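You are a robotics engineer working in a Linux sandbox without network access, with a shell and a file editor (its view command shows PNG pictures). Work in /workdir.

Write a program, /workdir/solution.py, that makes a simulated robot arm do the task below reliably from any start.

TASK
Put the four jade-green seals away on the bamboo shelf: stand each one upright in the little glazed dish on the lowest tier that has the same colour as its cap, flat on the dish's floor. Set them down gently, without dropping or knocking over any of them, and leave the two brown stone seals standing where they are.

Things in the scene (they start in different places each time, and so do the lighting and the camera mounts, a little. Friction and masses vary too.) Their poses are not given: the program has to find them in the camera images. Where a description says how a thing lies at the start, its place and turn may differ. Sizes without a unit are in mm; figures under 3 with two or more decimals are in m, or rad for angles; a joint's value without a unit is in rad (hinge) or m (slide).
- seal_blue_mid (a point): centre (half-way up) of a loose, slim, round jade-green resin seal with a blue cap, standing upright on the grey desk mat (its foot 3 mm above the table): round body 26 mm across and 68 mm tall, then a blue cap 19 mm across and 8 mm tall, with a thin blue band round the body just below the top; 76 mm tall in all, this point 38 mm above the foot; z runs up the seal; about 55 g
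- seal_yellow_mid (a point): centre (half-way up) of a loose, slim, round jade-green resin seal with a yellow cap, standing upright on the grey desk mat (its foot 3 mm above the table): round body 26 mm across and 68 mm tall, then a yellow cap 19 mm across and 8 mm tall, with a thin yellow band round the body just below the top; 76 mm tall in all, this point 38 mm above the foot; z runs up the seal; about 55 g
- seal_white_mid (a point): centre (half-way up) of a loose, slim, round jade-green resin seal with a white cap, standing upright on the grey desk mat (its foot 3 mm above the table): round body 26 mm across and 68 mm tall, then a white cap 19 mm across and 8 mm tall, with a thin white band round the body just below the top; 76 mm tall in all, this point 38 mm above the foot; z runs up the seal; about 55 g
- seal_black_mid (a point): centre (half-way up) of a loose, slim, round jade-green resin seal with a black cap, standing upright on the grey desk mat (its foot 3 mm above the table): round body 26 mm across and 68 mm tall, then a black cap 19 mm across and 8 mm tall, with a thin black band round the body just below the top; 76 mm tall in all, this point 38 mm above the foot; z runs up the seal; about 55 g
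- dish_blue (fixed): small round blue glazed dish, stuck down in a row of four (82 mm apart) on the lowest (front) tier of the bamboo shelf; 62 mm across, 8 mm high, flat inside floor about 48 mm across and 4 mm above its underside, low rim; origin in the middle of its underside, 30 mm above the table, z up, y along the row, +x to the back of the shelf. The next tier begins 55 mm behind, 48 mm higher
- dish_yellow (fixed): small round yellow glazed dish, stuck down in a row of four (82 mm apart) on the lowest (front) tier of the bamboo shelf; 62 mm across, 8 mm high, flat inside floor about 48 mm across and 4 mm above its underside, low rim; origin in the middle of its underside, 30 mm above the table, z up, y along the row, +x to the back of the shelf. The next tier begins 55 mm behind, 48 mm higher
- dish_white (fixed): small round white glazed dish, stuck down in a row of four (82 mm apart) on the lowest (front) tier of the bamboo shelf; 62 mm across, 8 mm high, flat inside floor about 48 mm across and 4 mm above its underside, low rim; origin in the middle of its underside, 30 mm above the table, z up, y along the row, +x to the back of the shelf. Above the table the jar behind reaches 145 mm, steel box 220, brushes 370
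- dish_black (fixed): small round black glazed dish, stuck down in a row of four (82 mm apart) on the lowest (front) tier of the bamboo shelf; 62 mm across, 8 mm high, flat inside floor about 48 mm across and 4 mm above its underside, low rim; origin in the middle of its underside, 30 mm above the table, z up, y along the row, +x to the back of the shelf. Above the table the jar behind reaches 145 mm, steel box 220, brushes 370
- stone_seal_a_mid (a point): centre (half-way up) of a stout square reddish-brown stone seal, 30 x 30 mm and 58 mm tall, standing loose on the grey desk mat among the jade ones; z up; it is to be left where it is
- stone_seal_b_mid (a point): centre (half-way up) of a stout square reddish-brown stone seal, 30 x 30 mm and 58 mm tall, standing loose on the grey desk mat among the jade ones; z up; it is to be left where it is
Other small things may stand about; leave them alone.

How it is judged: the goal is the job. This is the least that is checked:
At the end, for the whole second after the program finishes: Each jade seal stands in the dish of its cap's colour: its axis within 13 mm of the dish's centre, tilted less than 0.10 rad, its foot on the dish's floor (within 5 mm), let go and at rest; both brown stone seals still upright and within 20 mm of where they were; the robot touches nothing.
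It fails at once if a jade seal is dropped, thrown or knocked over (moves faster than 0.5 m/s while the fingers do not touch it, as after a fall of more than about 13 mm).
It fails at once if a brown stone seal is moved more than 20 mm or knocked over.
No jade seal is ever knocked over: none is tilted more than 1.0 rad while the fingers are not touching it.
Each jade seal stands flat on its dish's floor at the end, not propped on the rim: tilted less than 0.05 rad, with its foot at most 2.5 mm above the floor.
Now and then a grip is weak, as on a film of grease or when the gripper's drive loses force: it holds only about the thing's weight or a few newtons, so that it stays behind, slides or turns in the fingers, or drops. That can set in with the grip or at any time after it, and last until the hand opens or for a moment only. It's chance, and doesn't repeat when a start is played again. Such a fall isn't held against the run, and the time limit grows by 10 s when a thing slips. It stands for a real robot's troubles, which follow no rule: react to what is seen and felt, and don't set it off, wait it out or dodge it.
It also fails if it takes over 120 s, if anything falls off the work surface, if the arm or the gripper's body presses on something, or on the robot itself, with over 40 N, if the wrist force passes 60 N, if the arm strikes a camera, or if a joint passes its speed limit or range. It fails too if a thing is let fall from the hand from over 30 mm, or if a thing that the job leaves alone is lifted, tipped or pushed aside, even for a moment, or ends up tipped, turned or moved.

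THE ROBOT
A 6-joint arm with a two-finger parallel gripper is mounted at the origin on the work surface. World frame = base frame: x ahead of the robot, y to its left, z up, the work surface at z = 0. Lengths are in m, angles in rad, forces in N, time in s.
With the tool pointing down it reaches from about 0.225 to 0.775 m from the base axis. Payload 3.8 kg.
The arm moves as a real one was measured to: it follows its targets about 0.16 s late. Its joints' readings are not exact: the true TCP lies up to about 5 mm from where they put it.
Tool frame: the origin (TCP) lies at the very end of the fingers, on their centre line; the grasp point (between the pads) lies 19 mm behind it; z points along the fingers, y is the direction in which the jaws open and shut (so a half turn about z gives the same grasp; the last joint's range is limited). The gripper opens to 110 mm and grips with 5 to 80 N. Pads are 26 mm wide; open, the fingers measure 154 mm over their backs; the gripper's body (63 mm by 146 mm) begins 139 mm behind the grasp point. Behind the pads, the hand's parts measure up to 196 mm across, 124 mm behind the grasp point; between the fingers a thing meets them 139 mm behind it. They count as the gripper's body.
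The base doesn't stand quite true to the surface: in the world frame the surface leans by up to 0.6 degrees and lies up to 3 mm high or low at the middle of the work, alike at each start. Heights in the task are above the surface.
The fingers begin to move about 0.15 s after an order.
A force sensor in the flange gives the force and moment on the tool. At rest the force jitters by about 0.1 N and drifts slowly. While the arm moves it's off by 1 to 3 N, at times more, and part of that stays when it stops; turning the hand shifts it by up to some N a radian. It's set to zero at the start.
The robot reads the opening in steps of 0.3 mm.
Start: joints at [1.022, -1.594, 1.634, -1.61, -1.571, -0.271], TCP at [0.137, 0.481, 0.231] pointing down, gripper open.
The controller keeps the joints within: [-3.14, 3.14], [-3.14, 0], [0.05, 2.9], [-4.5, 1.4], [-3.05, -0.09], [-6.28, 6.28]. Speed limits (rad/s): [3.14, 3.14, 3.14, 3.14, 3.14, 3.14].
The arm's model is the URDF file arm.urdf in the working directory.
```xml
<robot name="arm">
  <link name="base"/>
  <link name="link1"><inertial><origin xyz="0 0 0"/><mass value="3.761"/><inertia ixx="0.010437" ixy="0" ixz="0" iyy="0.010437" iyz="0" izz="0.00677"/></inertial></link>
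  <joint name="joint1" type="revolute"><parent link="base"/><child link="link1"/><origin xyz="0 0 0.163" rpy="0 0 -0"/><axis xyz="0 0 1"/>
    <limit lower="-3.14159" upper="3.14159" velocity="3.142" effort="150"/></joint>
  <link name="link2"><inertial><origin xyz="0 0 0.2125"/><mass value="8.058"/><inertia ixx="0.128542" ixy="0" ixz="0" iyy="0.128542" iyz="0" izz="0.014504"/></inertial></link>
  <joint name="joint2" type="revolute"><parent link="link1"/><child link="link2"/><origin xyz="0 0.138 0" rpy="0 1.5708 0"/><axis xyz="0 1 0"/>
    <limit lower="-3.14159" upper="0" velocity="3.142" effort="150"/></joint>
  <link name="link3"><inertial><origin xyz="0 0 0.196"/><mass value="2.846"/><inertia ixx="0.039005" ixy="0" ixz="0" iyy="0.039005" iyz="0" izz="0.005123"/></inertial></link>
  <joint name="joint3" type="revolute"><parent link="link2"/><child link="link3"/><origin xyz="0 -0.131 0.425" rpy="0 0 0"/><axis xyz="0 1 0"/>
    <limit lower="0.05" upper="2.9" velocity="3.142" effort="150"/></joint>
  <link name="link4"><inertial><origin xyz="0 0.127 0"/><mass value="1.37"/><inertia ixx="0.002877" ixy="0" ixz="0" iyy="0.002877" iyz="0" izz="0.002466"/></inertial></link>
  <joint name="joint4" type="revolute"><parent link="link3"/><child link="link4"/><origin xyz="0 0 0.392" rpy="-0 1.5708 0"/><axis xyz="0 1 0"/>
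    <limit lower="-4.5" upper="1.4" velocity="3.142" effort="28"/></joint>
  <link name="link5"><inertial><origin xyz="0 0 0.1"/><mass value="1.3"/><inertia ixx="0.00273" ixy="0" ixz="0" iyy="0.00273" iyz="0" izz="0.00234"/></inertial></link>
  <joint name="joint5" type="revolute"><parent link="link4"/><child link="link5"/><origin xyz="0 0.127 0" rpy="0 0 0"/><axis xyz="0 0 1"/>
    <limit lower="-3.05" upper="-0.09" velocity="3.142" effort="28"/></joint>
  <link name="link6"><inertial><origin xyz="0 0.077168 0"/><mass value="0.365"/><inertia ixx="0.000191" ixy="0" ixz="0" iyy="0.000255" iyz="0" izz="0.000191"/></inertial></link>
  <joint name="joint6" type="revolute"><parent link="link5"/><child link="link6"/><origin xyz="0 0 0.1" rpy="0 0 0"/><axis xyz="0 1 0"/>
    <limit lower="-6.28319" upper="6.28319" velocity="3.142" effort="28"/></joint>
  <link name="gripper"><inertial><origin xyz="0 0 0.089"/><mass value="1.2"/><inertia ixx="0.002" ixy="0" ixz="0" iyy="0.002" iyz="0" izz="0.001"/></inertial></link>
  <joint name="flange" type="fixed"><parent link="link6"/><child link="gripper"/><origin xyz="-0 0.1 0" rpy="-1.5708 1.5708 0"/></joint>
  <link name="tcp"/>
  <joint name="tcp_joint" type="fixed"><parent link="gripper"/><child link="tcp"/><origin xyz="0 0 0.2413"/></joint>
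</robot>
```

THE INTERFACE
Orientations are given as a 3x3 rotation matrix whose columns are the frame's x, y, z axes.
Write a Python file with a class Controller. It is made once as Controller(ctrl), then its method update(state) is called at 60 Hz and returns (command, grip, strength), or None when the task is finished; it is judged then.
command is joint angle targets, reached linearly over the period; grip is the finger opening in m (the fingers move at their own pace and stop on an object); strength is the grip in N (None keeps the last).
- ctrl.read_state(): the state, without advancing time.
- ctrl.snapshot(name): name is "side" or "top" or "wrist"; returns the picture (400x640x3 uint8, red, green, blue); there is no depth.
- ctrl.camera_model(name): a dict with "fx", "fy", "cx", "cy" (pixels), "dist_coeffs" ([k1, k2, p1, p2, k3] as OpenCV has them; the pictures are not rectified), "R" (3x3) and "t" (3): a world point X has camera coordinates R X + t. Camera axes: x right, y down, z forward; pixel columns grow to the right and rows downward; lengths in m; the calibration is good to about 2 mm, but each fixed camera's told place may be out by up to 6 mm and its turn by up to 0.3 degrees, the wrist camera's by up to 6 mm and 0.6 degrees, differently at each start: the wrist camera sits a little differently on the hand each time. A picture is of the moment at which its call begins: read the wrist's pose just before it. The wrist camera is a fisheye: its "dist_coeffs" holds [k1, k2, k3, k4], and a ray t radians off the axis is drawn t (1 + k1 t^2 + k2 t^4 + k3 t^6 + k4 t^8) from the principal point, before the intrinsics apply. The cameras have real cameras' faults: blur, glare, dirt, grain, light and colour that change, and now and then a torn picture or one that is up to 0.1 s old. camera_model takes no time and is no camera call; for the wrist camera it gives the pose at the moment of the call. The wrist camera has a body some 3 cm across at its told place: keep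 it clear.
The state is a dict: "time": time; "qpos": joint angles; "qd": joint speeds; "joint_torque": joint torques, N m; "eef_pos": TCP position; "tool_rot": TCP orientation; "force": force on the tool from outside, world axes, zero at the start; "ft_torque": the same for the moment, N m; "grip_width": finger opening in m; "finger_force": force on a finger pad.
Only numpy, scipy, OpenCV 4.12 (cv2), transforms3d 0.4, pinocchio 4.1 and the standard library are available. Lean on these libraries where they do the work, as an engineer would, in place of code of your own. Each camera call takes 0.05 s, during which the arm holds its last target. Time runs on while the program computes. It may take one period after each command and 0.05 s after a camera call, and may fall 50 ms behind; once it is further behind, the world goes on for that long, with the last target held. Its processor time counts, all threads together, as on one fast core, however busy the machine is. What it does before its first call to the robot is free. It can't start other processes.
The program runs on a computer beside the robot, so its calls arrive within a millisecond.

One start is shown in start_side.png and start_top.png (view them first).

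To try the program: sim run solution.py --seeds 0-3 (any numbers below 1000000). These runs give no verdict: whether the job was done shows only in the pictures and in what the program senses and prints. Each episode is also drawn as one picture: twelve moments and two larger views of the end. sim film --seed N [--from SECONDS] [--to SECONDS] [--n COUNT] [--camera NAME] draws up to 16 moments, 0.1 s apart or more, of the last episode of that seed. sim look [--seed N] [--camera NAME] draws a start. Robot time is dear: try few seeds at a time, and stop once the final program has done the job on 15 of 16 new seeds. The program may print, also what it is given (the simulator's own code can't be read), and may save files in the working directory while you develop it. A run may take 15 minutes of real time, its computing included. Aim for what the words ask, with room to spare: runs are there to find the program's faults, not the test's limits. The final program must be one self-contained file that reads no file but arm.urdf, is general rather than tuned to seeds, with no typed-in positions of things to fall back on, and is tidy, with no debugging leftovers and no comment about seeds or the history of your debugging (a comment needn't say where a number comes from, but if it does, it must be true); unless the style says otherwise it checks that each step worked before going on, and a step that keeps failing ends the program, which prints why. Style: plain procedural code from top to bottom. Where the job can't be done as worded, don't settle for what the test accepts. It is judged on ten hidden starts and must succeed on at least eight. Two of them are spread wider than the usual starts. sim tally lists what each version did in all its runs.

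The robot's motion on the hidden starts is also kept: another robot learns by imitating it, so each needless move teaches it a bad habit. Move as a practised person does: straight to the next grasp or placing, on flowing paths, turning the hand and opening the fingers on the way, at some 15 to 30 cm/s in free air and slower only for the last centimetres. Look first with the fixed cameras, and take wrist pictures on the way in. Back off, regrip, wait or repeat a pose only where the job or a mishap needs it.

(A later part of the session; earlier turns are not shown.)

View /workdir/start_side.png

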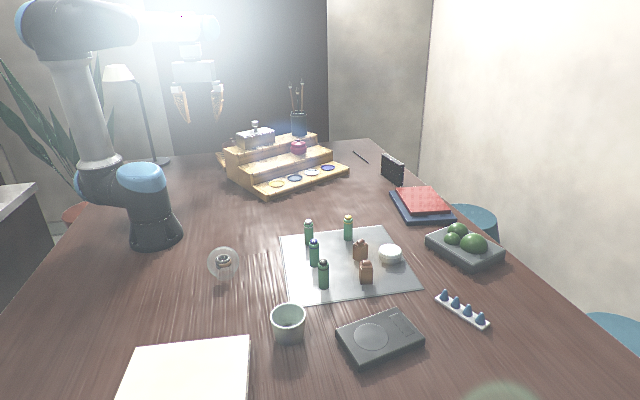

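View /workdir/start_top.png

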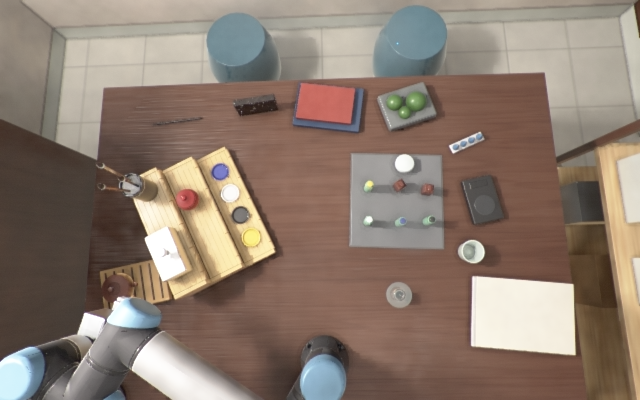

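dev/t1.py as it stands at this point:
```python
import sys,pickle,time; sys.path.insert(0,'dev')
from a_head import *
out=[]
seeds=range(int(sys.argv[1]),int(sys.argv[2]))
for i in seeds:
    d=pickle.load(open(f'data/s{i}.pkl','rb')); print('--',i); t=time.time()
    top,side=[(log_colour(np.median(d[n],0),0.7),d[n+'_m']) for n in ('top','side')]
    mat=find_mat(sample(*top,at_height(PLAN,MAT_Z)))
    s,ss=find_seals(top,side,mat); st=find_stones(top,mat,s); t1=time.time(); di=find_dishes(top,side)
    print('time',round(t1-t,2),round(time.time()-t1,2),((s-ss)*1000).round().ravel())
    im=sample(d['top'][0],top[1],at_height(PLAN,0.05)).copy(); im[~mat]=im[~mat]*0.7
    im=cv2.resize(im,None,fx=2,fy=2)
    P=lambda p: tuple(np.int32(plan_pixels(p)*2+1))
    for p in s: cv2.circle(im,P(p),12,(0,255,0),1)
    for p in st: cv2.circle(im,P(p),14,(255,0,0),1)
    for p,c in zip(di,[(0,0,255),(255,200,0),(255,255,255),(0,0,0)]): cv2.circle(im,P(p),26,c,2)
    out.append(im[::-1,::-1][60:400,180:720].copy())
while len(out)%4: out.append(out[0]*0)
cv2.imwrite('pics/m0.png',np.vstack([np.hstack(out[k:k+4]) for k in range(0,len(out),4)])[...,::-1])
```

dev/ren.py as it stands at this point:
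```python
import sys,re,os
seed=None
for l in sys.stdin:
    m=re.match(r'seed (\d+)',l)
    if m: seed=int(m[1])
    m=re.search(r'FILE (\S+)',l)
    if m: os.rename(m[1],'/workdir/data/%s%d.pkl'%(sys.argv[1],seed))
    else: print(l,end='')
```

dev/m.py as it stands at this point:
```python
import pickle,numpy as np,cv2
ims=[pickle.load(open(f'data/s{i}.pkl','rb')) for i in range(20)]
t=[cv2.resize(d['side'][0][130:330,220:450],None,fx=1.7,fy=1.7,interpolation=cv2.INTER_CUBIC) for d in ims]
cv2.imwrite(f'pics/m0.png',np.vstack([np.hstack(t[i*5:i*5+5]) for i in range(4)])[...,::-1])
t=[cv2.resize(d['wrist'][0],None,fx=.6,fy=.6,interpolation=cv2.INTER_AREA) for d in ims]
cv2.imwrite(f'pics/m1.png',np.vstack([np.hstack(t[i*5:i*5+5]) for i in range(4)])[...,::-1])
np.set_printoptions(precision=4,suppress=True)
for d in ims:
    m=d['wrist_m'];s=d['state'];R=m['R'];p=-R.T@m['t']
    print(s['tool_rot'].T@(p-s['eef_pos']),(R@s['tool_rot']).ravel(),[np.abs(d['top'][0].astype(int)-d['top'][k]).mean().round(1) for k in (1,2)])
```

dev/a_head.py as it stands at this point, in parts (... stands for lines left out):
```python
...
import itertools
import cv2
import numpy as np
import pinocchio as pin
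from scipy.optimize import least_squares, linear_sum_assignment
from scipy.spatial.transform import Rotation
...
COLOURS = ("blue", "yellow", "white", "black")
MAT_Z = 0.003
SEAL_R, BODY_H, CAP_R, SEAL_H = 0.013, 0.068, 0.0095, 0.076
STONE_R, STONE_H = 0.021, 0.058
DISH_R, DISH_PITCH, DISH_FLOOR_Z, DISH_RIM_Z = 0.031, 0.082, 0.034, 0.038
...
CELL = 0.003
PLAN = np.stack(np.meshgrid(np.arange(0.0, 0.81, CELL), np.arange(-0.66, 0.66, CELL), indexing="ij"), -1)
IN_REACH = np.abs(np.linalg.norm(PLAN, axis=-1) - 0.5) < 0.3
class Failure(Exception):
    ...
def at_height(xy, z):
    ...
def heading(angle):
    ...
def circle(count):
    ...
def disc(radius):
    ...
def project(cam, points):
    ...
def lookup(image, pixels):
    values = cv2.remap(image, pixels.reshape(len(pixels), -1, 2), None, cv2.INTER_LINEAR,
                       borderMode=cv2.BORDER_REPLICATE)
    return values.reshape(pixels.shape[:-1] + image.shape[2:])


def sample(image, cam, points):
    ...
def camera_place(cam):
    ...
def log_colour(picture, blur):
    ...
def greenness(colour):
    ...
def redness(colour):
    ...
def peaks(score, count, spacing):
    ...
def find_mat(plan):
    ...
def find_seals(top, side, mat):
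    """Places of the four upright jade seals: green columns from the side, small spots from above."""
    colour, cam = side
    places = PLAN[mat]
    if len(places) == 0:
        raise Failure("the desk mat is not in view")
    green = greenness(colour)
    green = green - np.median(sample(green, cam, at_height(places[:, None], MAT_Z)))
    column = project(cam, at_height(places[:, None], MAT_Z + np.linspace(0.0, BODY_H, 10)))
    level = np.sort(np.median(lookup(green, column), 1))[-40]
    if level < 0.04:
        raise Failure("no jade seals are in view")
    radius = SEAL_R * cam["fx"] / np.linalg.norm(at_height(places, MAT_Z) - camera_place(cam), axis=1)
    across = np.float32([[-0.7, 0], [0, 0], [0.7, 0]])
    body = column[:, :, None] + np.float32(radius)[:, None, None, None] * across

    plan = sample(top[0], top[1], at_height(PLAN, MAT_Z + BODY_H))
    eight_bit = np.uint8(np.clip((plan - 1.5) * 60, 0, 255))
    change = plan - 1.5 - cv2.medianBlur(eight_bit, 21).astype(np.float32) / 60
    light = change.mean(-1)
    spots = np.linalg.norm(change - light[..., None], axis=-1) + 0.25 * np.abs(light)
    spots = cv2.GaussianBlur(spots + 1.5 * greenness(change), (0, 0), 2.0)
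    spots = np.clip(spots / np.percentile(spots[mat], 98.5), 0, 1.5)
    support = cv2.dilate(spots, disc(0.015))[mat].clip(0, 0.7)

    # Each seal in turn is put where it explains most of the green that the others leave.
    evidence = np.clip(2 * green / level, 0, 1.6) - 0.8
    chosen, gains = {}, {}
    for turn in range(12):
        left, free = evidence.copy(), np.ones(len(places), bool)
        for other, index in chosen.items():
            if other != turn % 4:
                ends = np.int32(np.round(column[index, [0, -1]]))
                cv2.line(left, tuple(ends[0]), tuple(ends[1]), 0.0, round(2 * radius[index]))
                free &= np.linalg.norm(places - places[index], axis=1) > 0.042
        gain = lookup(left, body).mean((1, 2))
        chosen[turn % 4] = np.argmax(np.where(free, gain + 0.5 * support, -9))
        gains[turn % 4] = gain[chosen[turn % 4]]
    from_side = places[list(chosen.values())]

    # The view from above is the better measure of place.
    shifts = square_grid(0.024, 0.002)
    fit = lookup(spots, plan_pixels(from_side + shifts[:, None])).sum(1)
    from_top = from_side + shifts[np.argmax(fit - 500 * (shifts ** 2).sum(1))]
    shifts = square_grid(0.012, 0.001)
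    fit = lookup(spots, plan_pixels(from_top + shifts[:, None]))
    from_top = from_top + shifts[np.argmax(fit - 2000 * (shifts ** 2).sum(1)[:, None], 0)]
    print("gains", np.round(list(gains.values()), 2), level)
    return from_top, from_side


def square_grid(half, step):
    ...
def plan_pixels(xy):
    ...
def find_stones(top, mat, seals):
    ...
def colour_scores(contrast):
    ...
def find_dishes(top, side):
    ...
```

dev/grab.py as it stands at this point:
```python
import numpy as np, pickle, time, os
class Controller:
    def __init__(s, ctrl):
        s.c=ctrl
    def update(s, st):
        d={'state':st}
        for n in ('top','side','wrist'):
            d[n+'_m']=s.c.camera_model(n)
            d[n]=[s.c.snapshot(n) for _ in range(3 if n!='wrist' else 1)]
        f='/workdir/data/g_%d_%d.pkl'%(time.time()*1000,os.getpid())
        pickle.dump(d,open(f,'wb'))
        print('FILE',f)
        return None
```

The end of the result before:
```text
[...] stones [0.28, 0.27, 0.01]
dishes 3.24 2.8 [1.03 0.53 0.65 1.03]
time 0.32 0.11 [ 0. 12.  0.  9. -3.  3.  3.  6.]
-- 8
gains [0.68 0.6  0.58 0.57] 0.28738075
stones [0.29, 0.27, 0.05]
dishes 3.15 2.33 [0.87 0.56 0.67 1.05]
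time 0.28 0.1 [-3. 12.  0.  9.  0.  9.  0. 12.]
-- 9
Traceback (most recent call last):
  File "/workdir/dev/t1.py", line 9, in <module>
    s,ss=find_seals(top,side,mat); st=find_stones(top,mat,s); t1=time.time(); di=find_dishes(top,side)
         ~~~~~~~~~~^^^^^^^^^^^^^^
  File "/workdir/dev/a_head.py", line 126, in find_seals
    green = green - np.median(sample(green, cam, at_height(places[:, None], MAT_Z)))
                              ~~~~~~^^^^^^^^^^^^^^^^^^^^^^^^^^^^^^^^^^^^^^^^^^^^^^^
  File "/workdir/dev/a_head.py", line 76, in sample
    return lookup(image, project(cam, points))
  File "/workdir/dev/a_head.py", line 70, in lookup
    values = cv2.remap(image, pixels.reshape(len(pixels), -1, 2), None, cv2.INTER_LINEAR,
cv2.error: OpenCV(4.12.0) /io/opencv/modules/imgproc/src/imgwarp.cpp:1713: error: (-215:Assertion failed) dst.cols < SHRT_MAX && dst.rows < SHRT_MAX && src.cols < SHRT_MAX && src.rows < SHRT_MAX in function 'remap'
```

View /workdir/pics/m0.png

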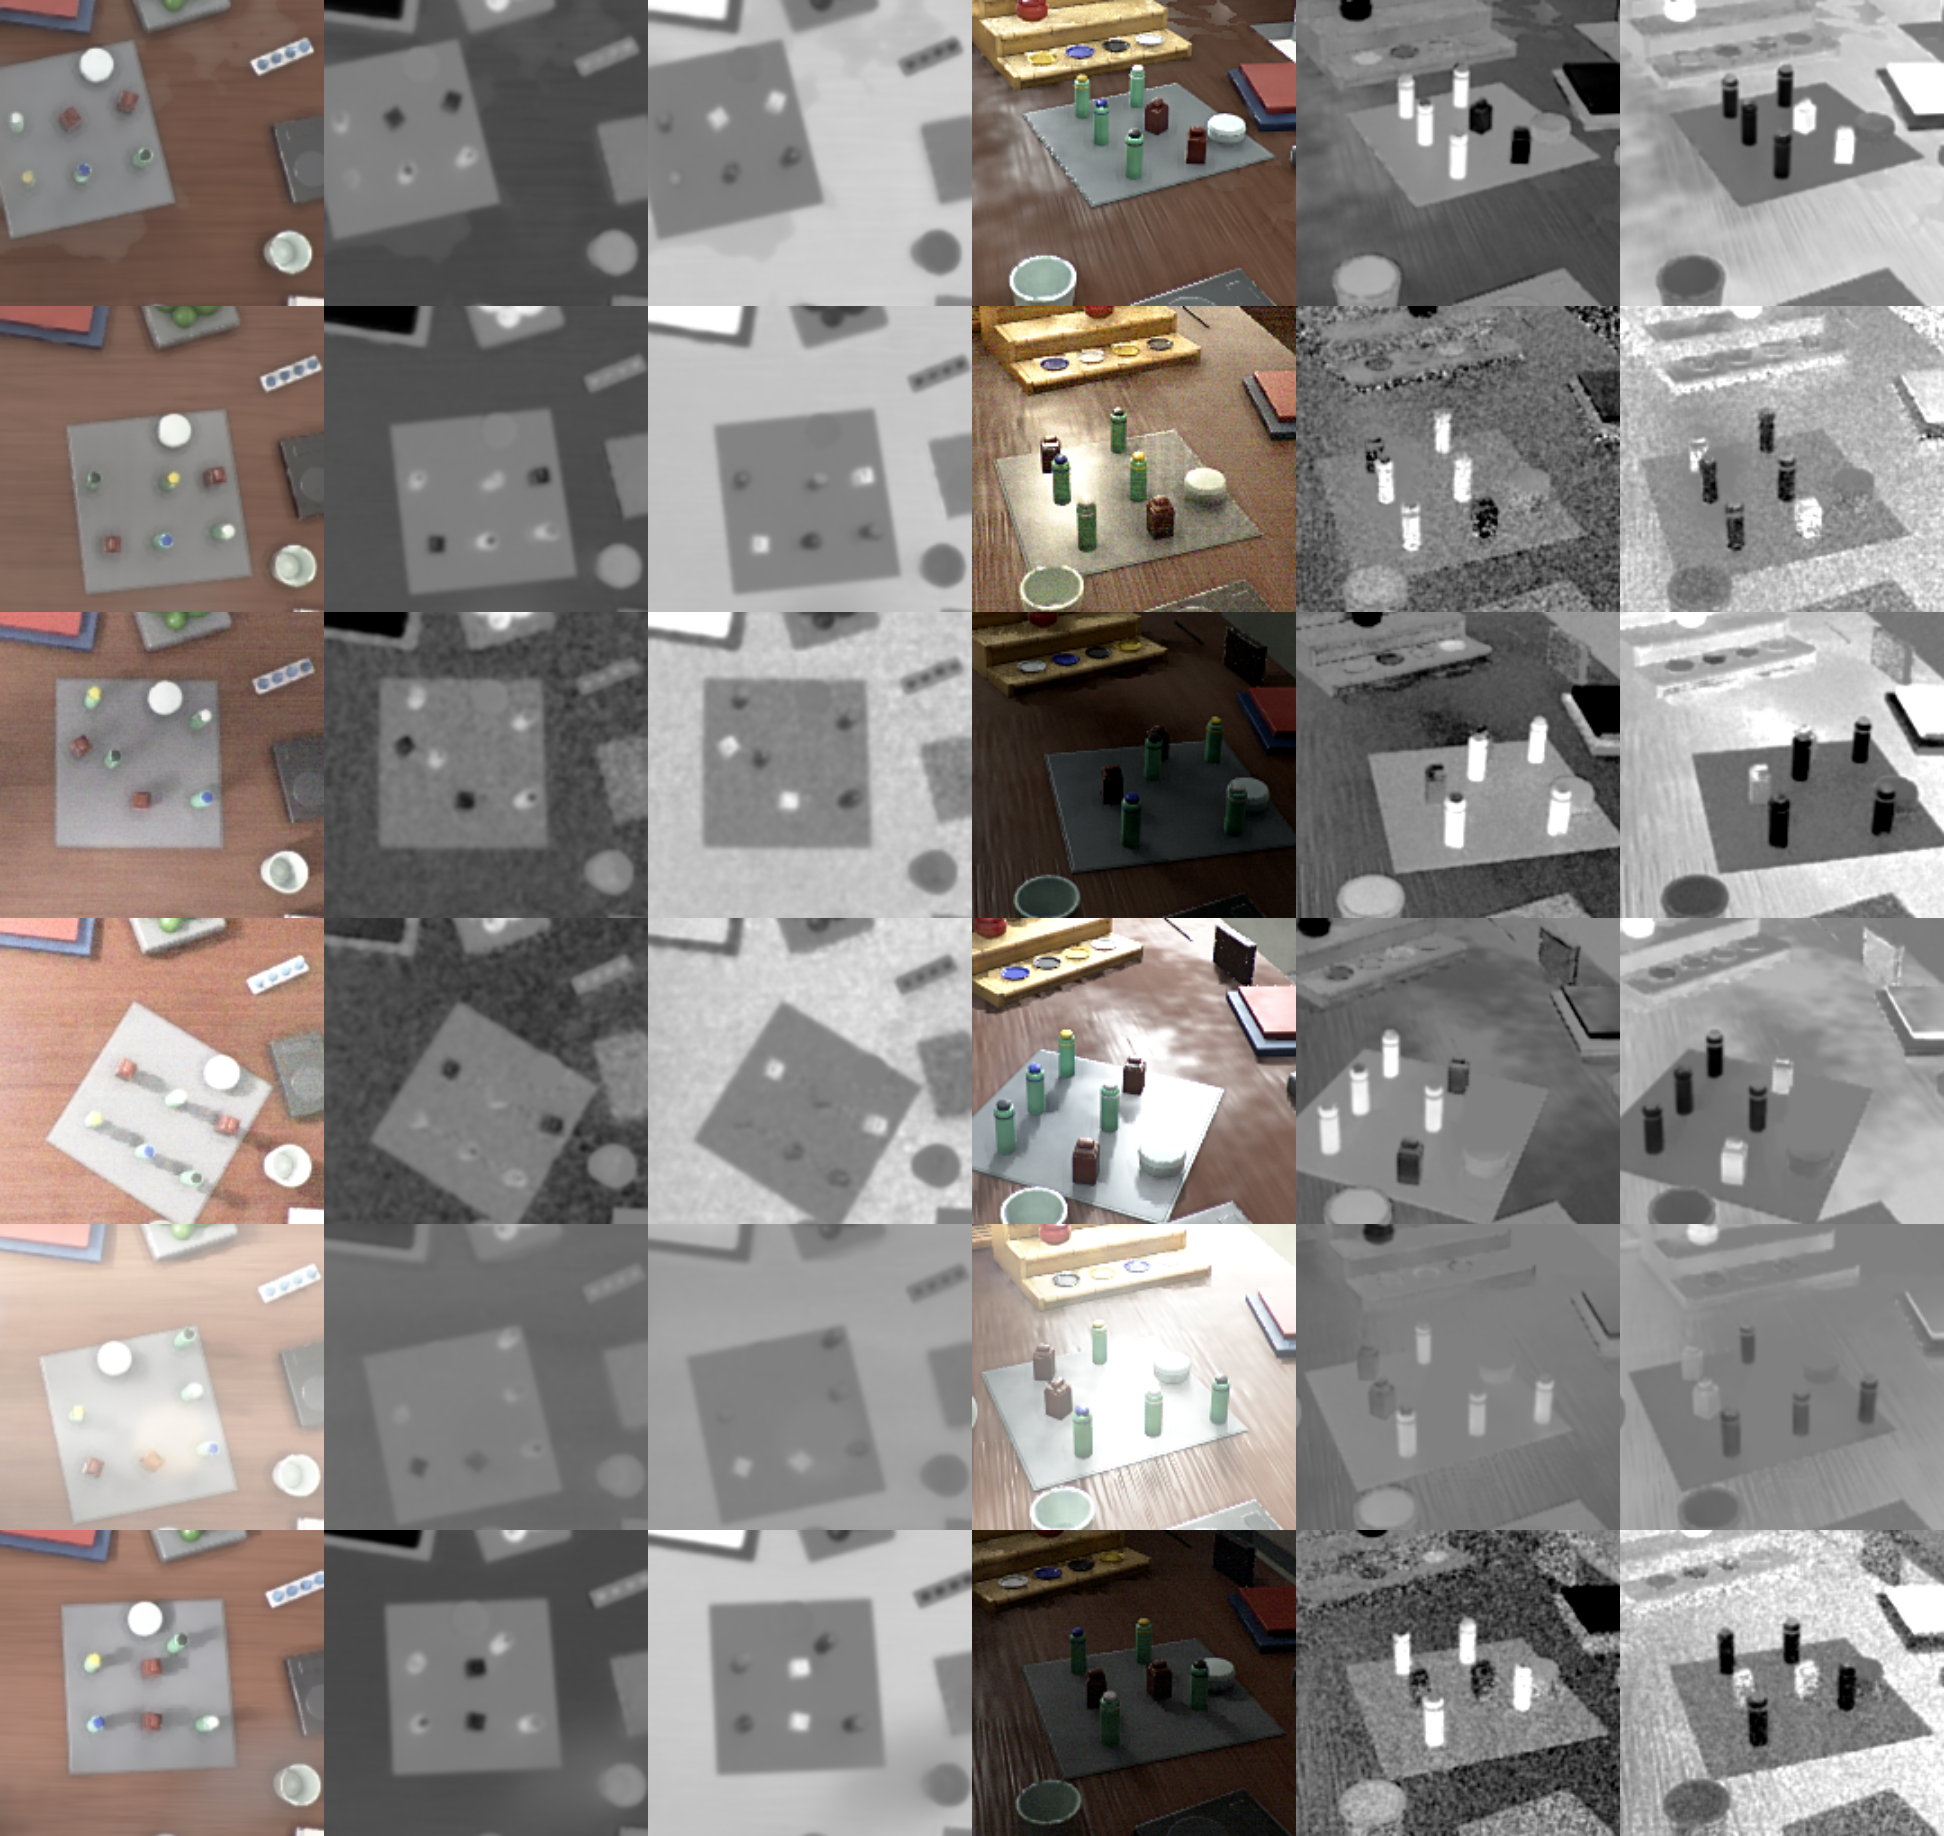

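```bash
cd /workdir; python - <<'E'
s=open('dev/a_head.py').read()
s=s.replace('''    values = cv2.remap(image, pixels.reshape(len(pixels), -1, 2), None, cv2.INTER_LINEAR,
                       borderMode=cv2.BORDER_REPLICATE)
    return values.reshape(pixels.shape[:-1] + image.shape[2:])''','''    count = pixels.size // 2
    rows = np.zeros((count // 512 + 1, 512, 2), np.float32)
    rows.reshape(-1, 2)[:count] = pixels.reshape(-1, 2)
    values = cv2.remap(image, rows, None, cv2.INTER_LINEAR, borderMode=cv2.BORDER_REPLICATE)
    return values.reshape((-1,) + image.shape[2:])[:count].reshape(pixels.shape[:-1] + image.shape[2:])''')
s=s.replace('''    column = project(cam, at_height(places[:, None], MAT_Z + np.linspace(0.0, BODY_H, 10)))
''','''    toward = camera_place(cam)[:2] - places
    faces = places + 0.75 * SEAL_R * toward / np.linalg.norm(toward, axis=1, keepdims=True)
    column = project(cam, at_height(faces[:, None], MAT_Z + np.linspace(0.0, BODY_H, 10)))
''')
open('dev/a_head.py','w').write(s)
E
python dev/t1.py 0 20 | paste - - - - -
```

View /workdir/pics/m0.png

```text
-- 0	gains [0.69 0.68 0.62 0.61] 0.32531098	stones [0.24, 0.23, 0.17]	dishes 3.35 2.71 [0.98 0.59 0.68 1.1 ]	time 0.28 0.13 [-3.  3. -3.  3. -3.  0.  3. -4.]
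-- 1	gains [0.7  0.67 0.66 0.14] 0.34409958	stones [0.25, 0.24, 0.02]	dishes 2.64 2.16 [0.81 0.5  0.43 0.89]	time 0.28 0.12 [-15.  22. -12.  21. -14.  20. -21.  16.]
-- 2	gains [0.64 0.4  0.55 0.27] 0.3089862	stones [0.28, 0.27, 0.22]	dishes 3.23 2.57 [0.93 0.52 0.63 1.15]	time 0.29 0.12 [-13.  -3. -13.  -8. -14.  -7. -12.  -6.]
-- 3	gains [0.66 0.63 0.33 0.21] 0.2985482	stones [0.26, 0.25, 0.03]	dishes 3.31 2.65 [0.95 0.57 0.68 1.12]	time 0.27 0.11 [-3.  3. -6.  0. -9. -3. -6.  0.]
-- 4	gains [0.64 0.55 0.49 0.45] 0.31231442	stones [0.24, 0.24, 0.03]	dishes 3.18 2.63 [0.9  0.51 0.68 1.09]	time 0.26 0.11 [-6.  2. -9. -3. -3.  3. -6.  8.]
-- 5	gains [0.64 0.64 0.62 0.57] 0.29937226	stones [0.26, 0.25, 0.03]	dishes 1.89 1.66 [0.73 0.28 0.31 0.57]	time 0.29 0.11 [ -6.   0.  -6.  -6. -10. -12.  -6.  -7.]
-- 6	gains [0.62 0.59 0.55 0.51] 0.61892635	stones [0.29, 0.25, 0.03]	dishes 3.7 3.14 [1.16 0.57 0.73 1.25]	time 0.3 0.12 [-15.  -6.  -9.   0. -12.  -4. -18.   0.]
-- 7	gains [0.67 0.54 0.53 0.5 ] 0.31166804	stones [0.28, 0.27, 0.01]	dishes 3.24 2.8 [1.03 0.53 0.65 1.03]	time 0.37 0.11 [-3.  0.  0.  0. -4. -9.  0. -9.]
-- 8	gains [0.67 0.6  0.59 0.57] 0.2871911	stones [0.29, 0.27, 0.05]	dishes 3.15 2.33 [0.87 0.56 0.67 1.05]	time 0.35 0.12 [-6.  2. -4.  0. -3.  1. -4. -1.]
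-- 9	gains [0.64 0.59 0.58 0.46] 0.33839	stones [0.24, 0.23, 0.16]	dishes 1.68 1.54 [0.69 0.32 0.21 0.45]	time 0.43 0.11 [ 6. -4.  6. -3.  9. -3.  0.  2.]
-- 10	gains [0.65 0.65 0.6  0.23] 0.22141998	stones [0.28, 0.28, 0.01]	dishes 3.15 2.04 [0.89 0.48 0.61 1.17]	time 0.29 0.12 [-6. -6.  0. -9. -6.  1. -2. -6.]
-- 11	gains [0.68 0.63 0.55 0.51] 0.14272493	stones [0.13, 0.09, 0.03]	dishes 1.28 1.11 [0.35 0.26 0.36 0.31]	time 0.37 0.11 [ -8. -10.  -9.  -9.  -7.  -9.  -9. -12.]
-- 12	gains [0.62 0.61 0.59 0.59] 0.32554257	stones [0.33, 0.3, 0.01]	dishes 3.38 2.59 [0.96 0.55 0.63 1.24]	time 0.45 0.18 [-8. -3. -3.  6. -6. -4. -6. -6.]
-- 13	gains [0.61 0.64 0.51 0.46] 0.35177994	stones [0.22, 0.18, 0.09]	dishes 2.65 2.08 [0.83 0.28 0.63 0.91]	time 0.59 0.2 [ 6. 12.  3.  9.  2.  9.  4. 10.]
-- 14	gains [0.59 0.58 0.53 0.48] 0.36222053	stones [0.27, 0.27, 0.11]	dishes 2.42 1.76 [0.58 0.51 0.36 0.97]	time 0.34 0.11 [ -9.  12. -10.  12. -12.  12. -12.  12.]
-- 15	gains [ 0.61  0.05  0.44 -0.12] 0.29746595	stones [0.29, 0.26, 0.07]	dishes 2.89 2.09 [0.94 0.55 0.49 0.9 ]	time 0.39 0.12 [-6.  0. -3.  6. -8.  3.  0.  7.]
-- 16	gains [0.65 0.56 0.55 0.5 ] 0.30071026	stones [0.3, 0.29, 0.04]	dishes 3.37 2.49 [1.11 0.48 0.62 1.15]	time 0.37 0.12 [-14.   0. -12.  -6. -16.  -3. -15.  -6.]
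-- 17	gains [0.68 0.63 0.62 0.54] 0.44586876	stones [0.32, 0.3, 0.01]	dishes 3.7 3.18 [1.13 0.59 0.67 1.3 ]	time 0.28 0.12 [-15.  12.  -9.   0. -10.  16.  -7.   4.]
-- 18	gains [0.67 0.59 0.56 0.47] 0.26871955	stones [0.29, 0.26, 0.01]	dishes 2.08 1.87 [0.94 0.18 0.28 0.67]	time 0.38 0.13 [ -3.  -5.  -3. -10.  -9.  -2. -11.  -6.]
-- 19	gains [0.61 0.57 0.51 0.38] 0.32090846	stones [0.27, 0.26, 0.19]	dishes 3.15 2.48 [0.97 0.53 0.65 1.  ]	time 0.29 0.13 [-3.  1. -2.  0. -6.  9. -4. -6.]
```

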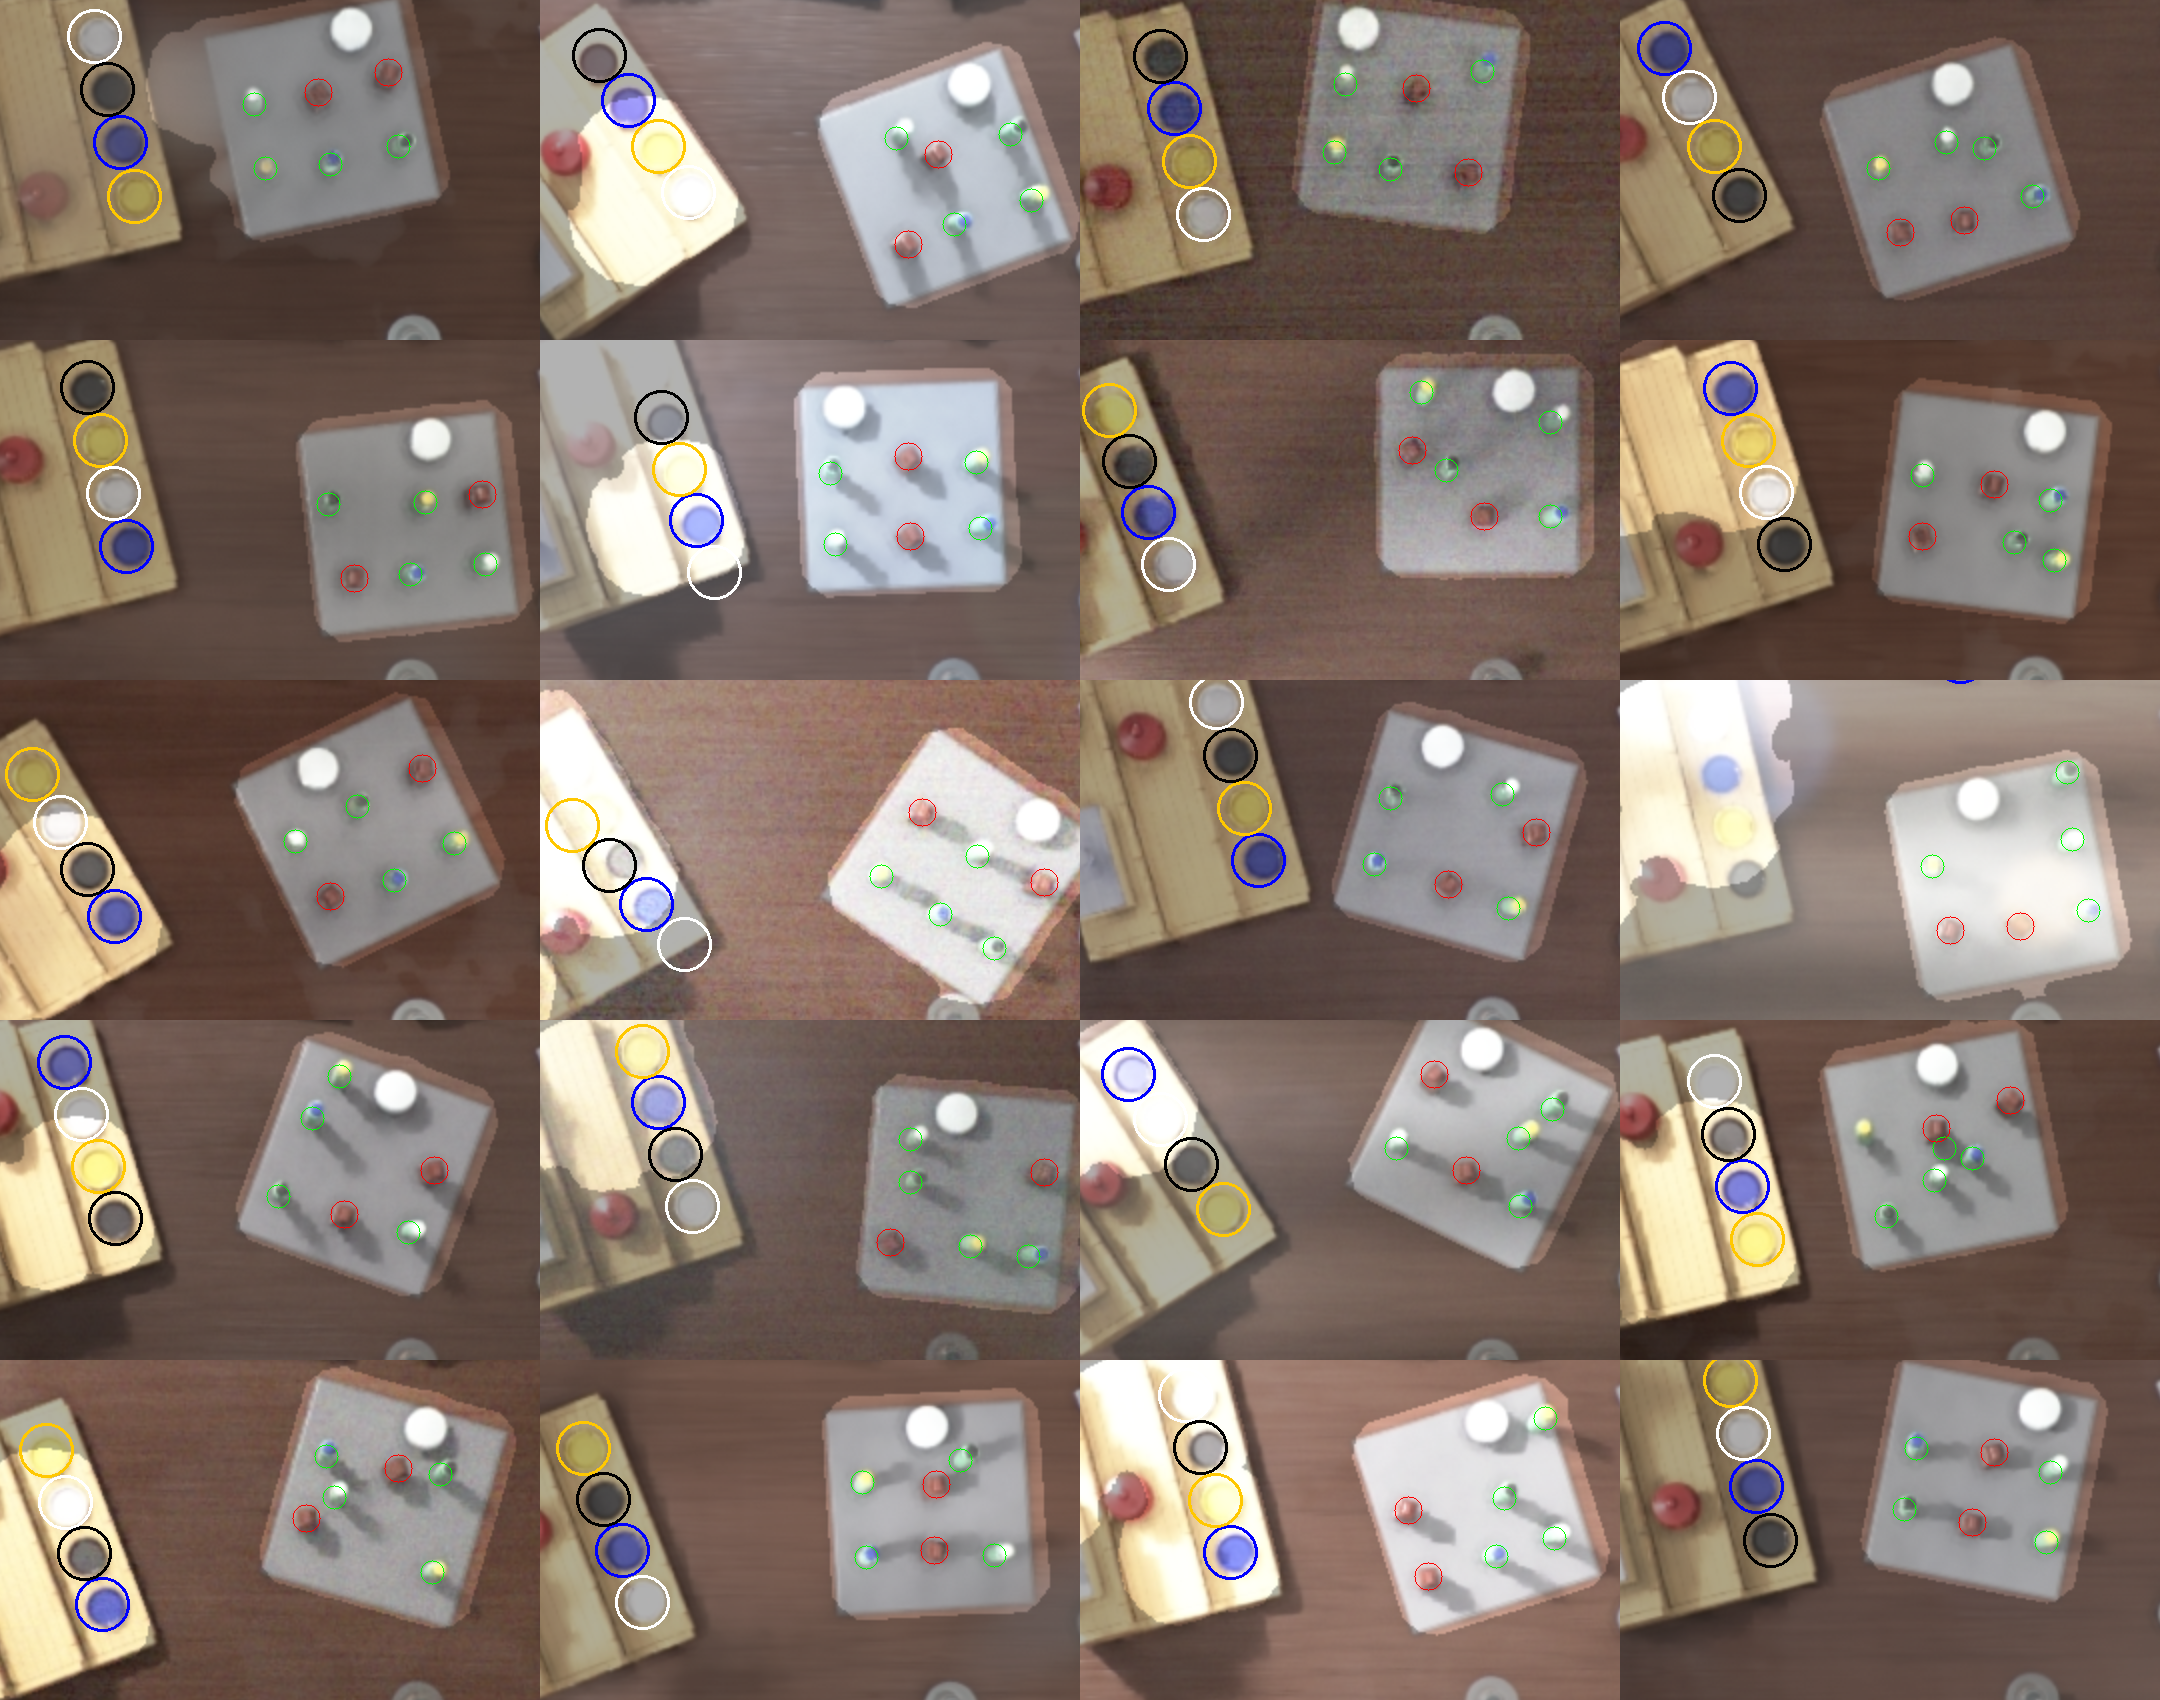

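```bash
cd /workdir; cat > dev/probe_tail.py <<'E'

import pickle,time,os
class Arm:
    def __init__(s,ctrl):
        s.ctrl=ctrl; s.model=pin.buildModelFromUrdf('arm.urdf'); s.data=s.model.createData(); s.tcp=s.model.getFrameId('tcp')
def rot(pose):
    return Rotation.from_euler('ZYX',[pose[3],0,np.pi]).as_matrix()
def ik(a,pose,q):
    for _ in range(3):
        J=pin.computeFrameJacobian(a.model,a.data,q,a.tcp,pin.LOCAL_WORLD_ALIGNED); M=pin.updateFramePlacement(a.model,a.data,a.tcp)
        q=q+np.linalg.solve(J,np.r_[pose[:3]-M.translation,pin.log3(rot(pose)@M.rotation.T)])
    return q
def ease(u):
    u=min(max(u,0),1); return (1-np.cos(np.pi*u))/2
def main(a):
    c=a.ctrl; L={'pics':[],'log':[]}
    for n in ('top','side'):
        L[n+'_m']=c.camera_model(n); L[n]=[c.snapshot(n) for _ in range(3)]
    top,side=[(log_colour(np.median(L[n],0),0.7),L[n+'_m']) for n in ('top','side')]
    mat=find_mat(sample(*top,at_height(PLAN,MAT_Z)))
    s,ss=find_seals(top,side,mat); di=find_dishes(top,side); L['seals']=s; L['dishes']=di
    st=c.read_state(); q=st['qpos']; R=st['tool_rot']; p0=np.r_[st['eef_pos'],np.arctan2(R[1,0],R[0,0])]
    t0=st['time']; print('t0',t0)
    k=np.argmax(s[:,1]); yaw=-np.pi+0.2
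    S=[(0,0.8,np.array([0,0,.04,0])),(0.1,3.2,np.r_[s[k]-p0[:2],0,yaw-p0[3]]),(1.6,3.0,np.array([0,0,0.10-p0[2]-.04,0])),
       (5.2,0.8,np.array([0,0,.08,0])),(5.4,2.0,np.r_[di[0]-s[k],0,0.3]),(6.9,1.2,np.array([0,0,-.09,0]))]
    last=-1
    while True:
        st=c.read_state(); t=st['time']-t0
        if t>8.7: break
        if t-last>0.3:
            last=t; m=c.camera_model('wrist'); L['pics'].append((t,st,m,c.snapshot('wrist'))); st=c.read_state(); t=st['time']-t0
        p=p0+sum(d*ease((t+1/60-b)/T) for b,T,d in S); q=ik(a,p,q)
        L['log'].append((t,p,q,st))
        yield q,(0.11 if t<1 else 0.056 if t<5 else 0.026),20
    f='/workdir/data/g_%d_%d.pkl'%(time.time()*1000,os.getpid()); pickle.dump(L,open(f,'wb')); print('FILE',f)
class Controller:
    def __init__(s,ctrl): s.g=main(Arm(ctrl))
    def update(s,st): return next(s.g,None)
E
cat dev/a_head.py dev/probe_tail.py > dev/probe.py; sim run dev/probe.py --seeds 0,2,18 | python dev/ren.py p
cat > dev/m.py <<'E'
import pickle,numpy as np,cv2,sys
d=pickle.load(open(f'data/{sys.argv[1]}.pkl','rb'))
t=[]
for p in d['pics'][int(sys.argv[2]):int(sys.argv[3]):int(sys.argv[4]) if len(sys.argv)>4 else 1]:
    im=cv2.resize(p[3],None,fx=.6,fy=.6,interpolation=cv2.INTER_AREA); cv2.putText(im,'%.2f'%p[0],(5,20),0,.6,(255,255,0),2); t.append(im)
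while len(t)%5: t.append(t[0]*0)
cv2.imwrite(f'pics/m0.png',np.vstack([np.hstack(t[i:i+5]) for i in range(0,len(t),5)])[...,::-1])
E
python dev/m.py p2 0 30; python -c "import matplotlib"
```

View /workdir/pics/m0.png

```text
seed 0: ran (10.42 s, 0.11 s of it while the program computed)
  peaks (forces smoothed over 0.04 s; joint_speed as a share of its limit): {'wrist_N': 2.46, 'joint_speed': 0.24}
  printed:
    gains [0.69 0.68 0.62 0.61] 0.32531098
    dishes 3.35 2.71 [0.98 0.59 0.68 1.1 ]
    t0 0.4083
seed 2: ran (10.43 s, 0.08 s of it while the program computed)
  peaks (forces smoothed over 0.04 s; joint_speed as a share of its limit): {'wrist_N': 2.3, 'joint_speed': 0.25}
  printed:
    gains [0.64 0.4  0.55 0.27] 0.3089862
    dishes 3.23 2.57 [0.93 0.52 0.63 1.15]
    t0 0.3833
seed 18: ran (10.5 s, 0.15 s of it while the program computed)
  peaks (forces smoothed over 0.04 s; joint_speed as a share of its limit): {'wrist_N': 3.04, 'joint_speed': 0.43}
  printed:
    gains [0.67 0.59 0.56 0.47] 0.26871955
    dishes 2.08 1.87 [0.94 0.18 0.28 0.67]
    t0 0.45
seed 0 drawn, picture: /workdir/pics/film_25_0.png
seed 2 drawn, picture: /workdir/pics/film_25_2.png
seed 18 drawn, picture: /workdir/pics/film_25_18.png
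3 run
Traceback (most recent call last):
  File "<string>", line 1, in <module>
    import matplotlib
ModuleNotFoundError: No module named 'matplotlib'
```

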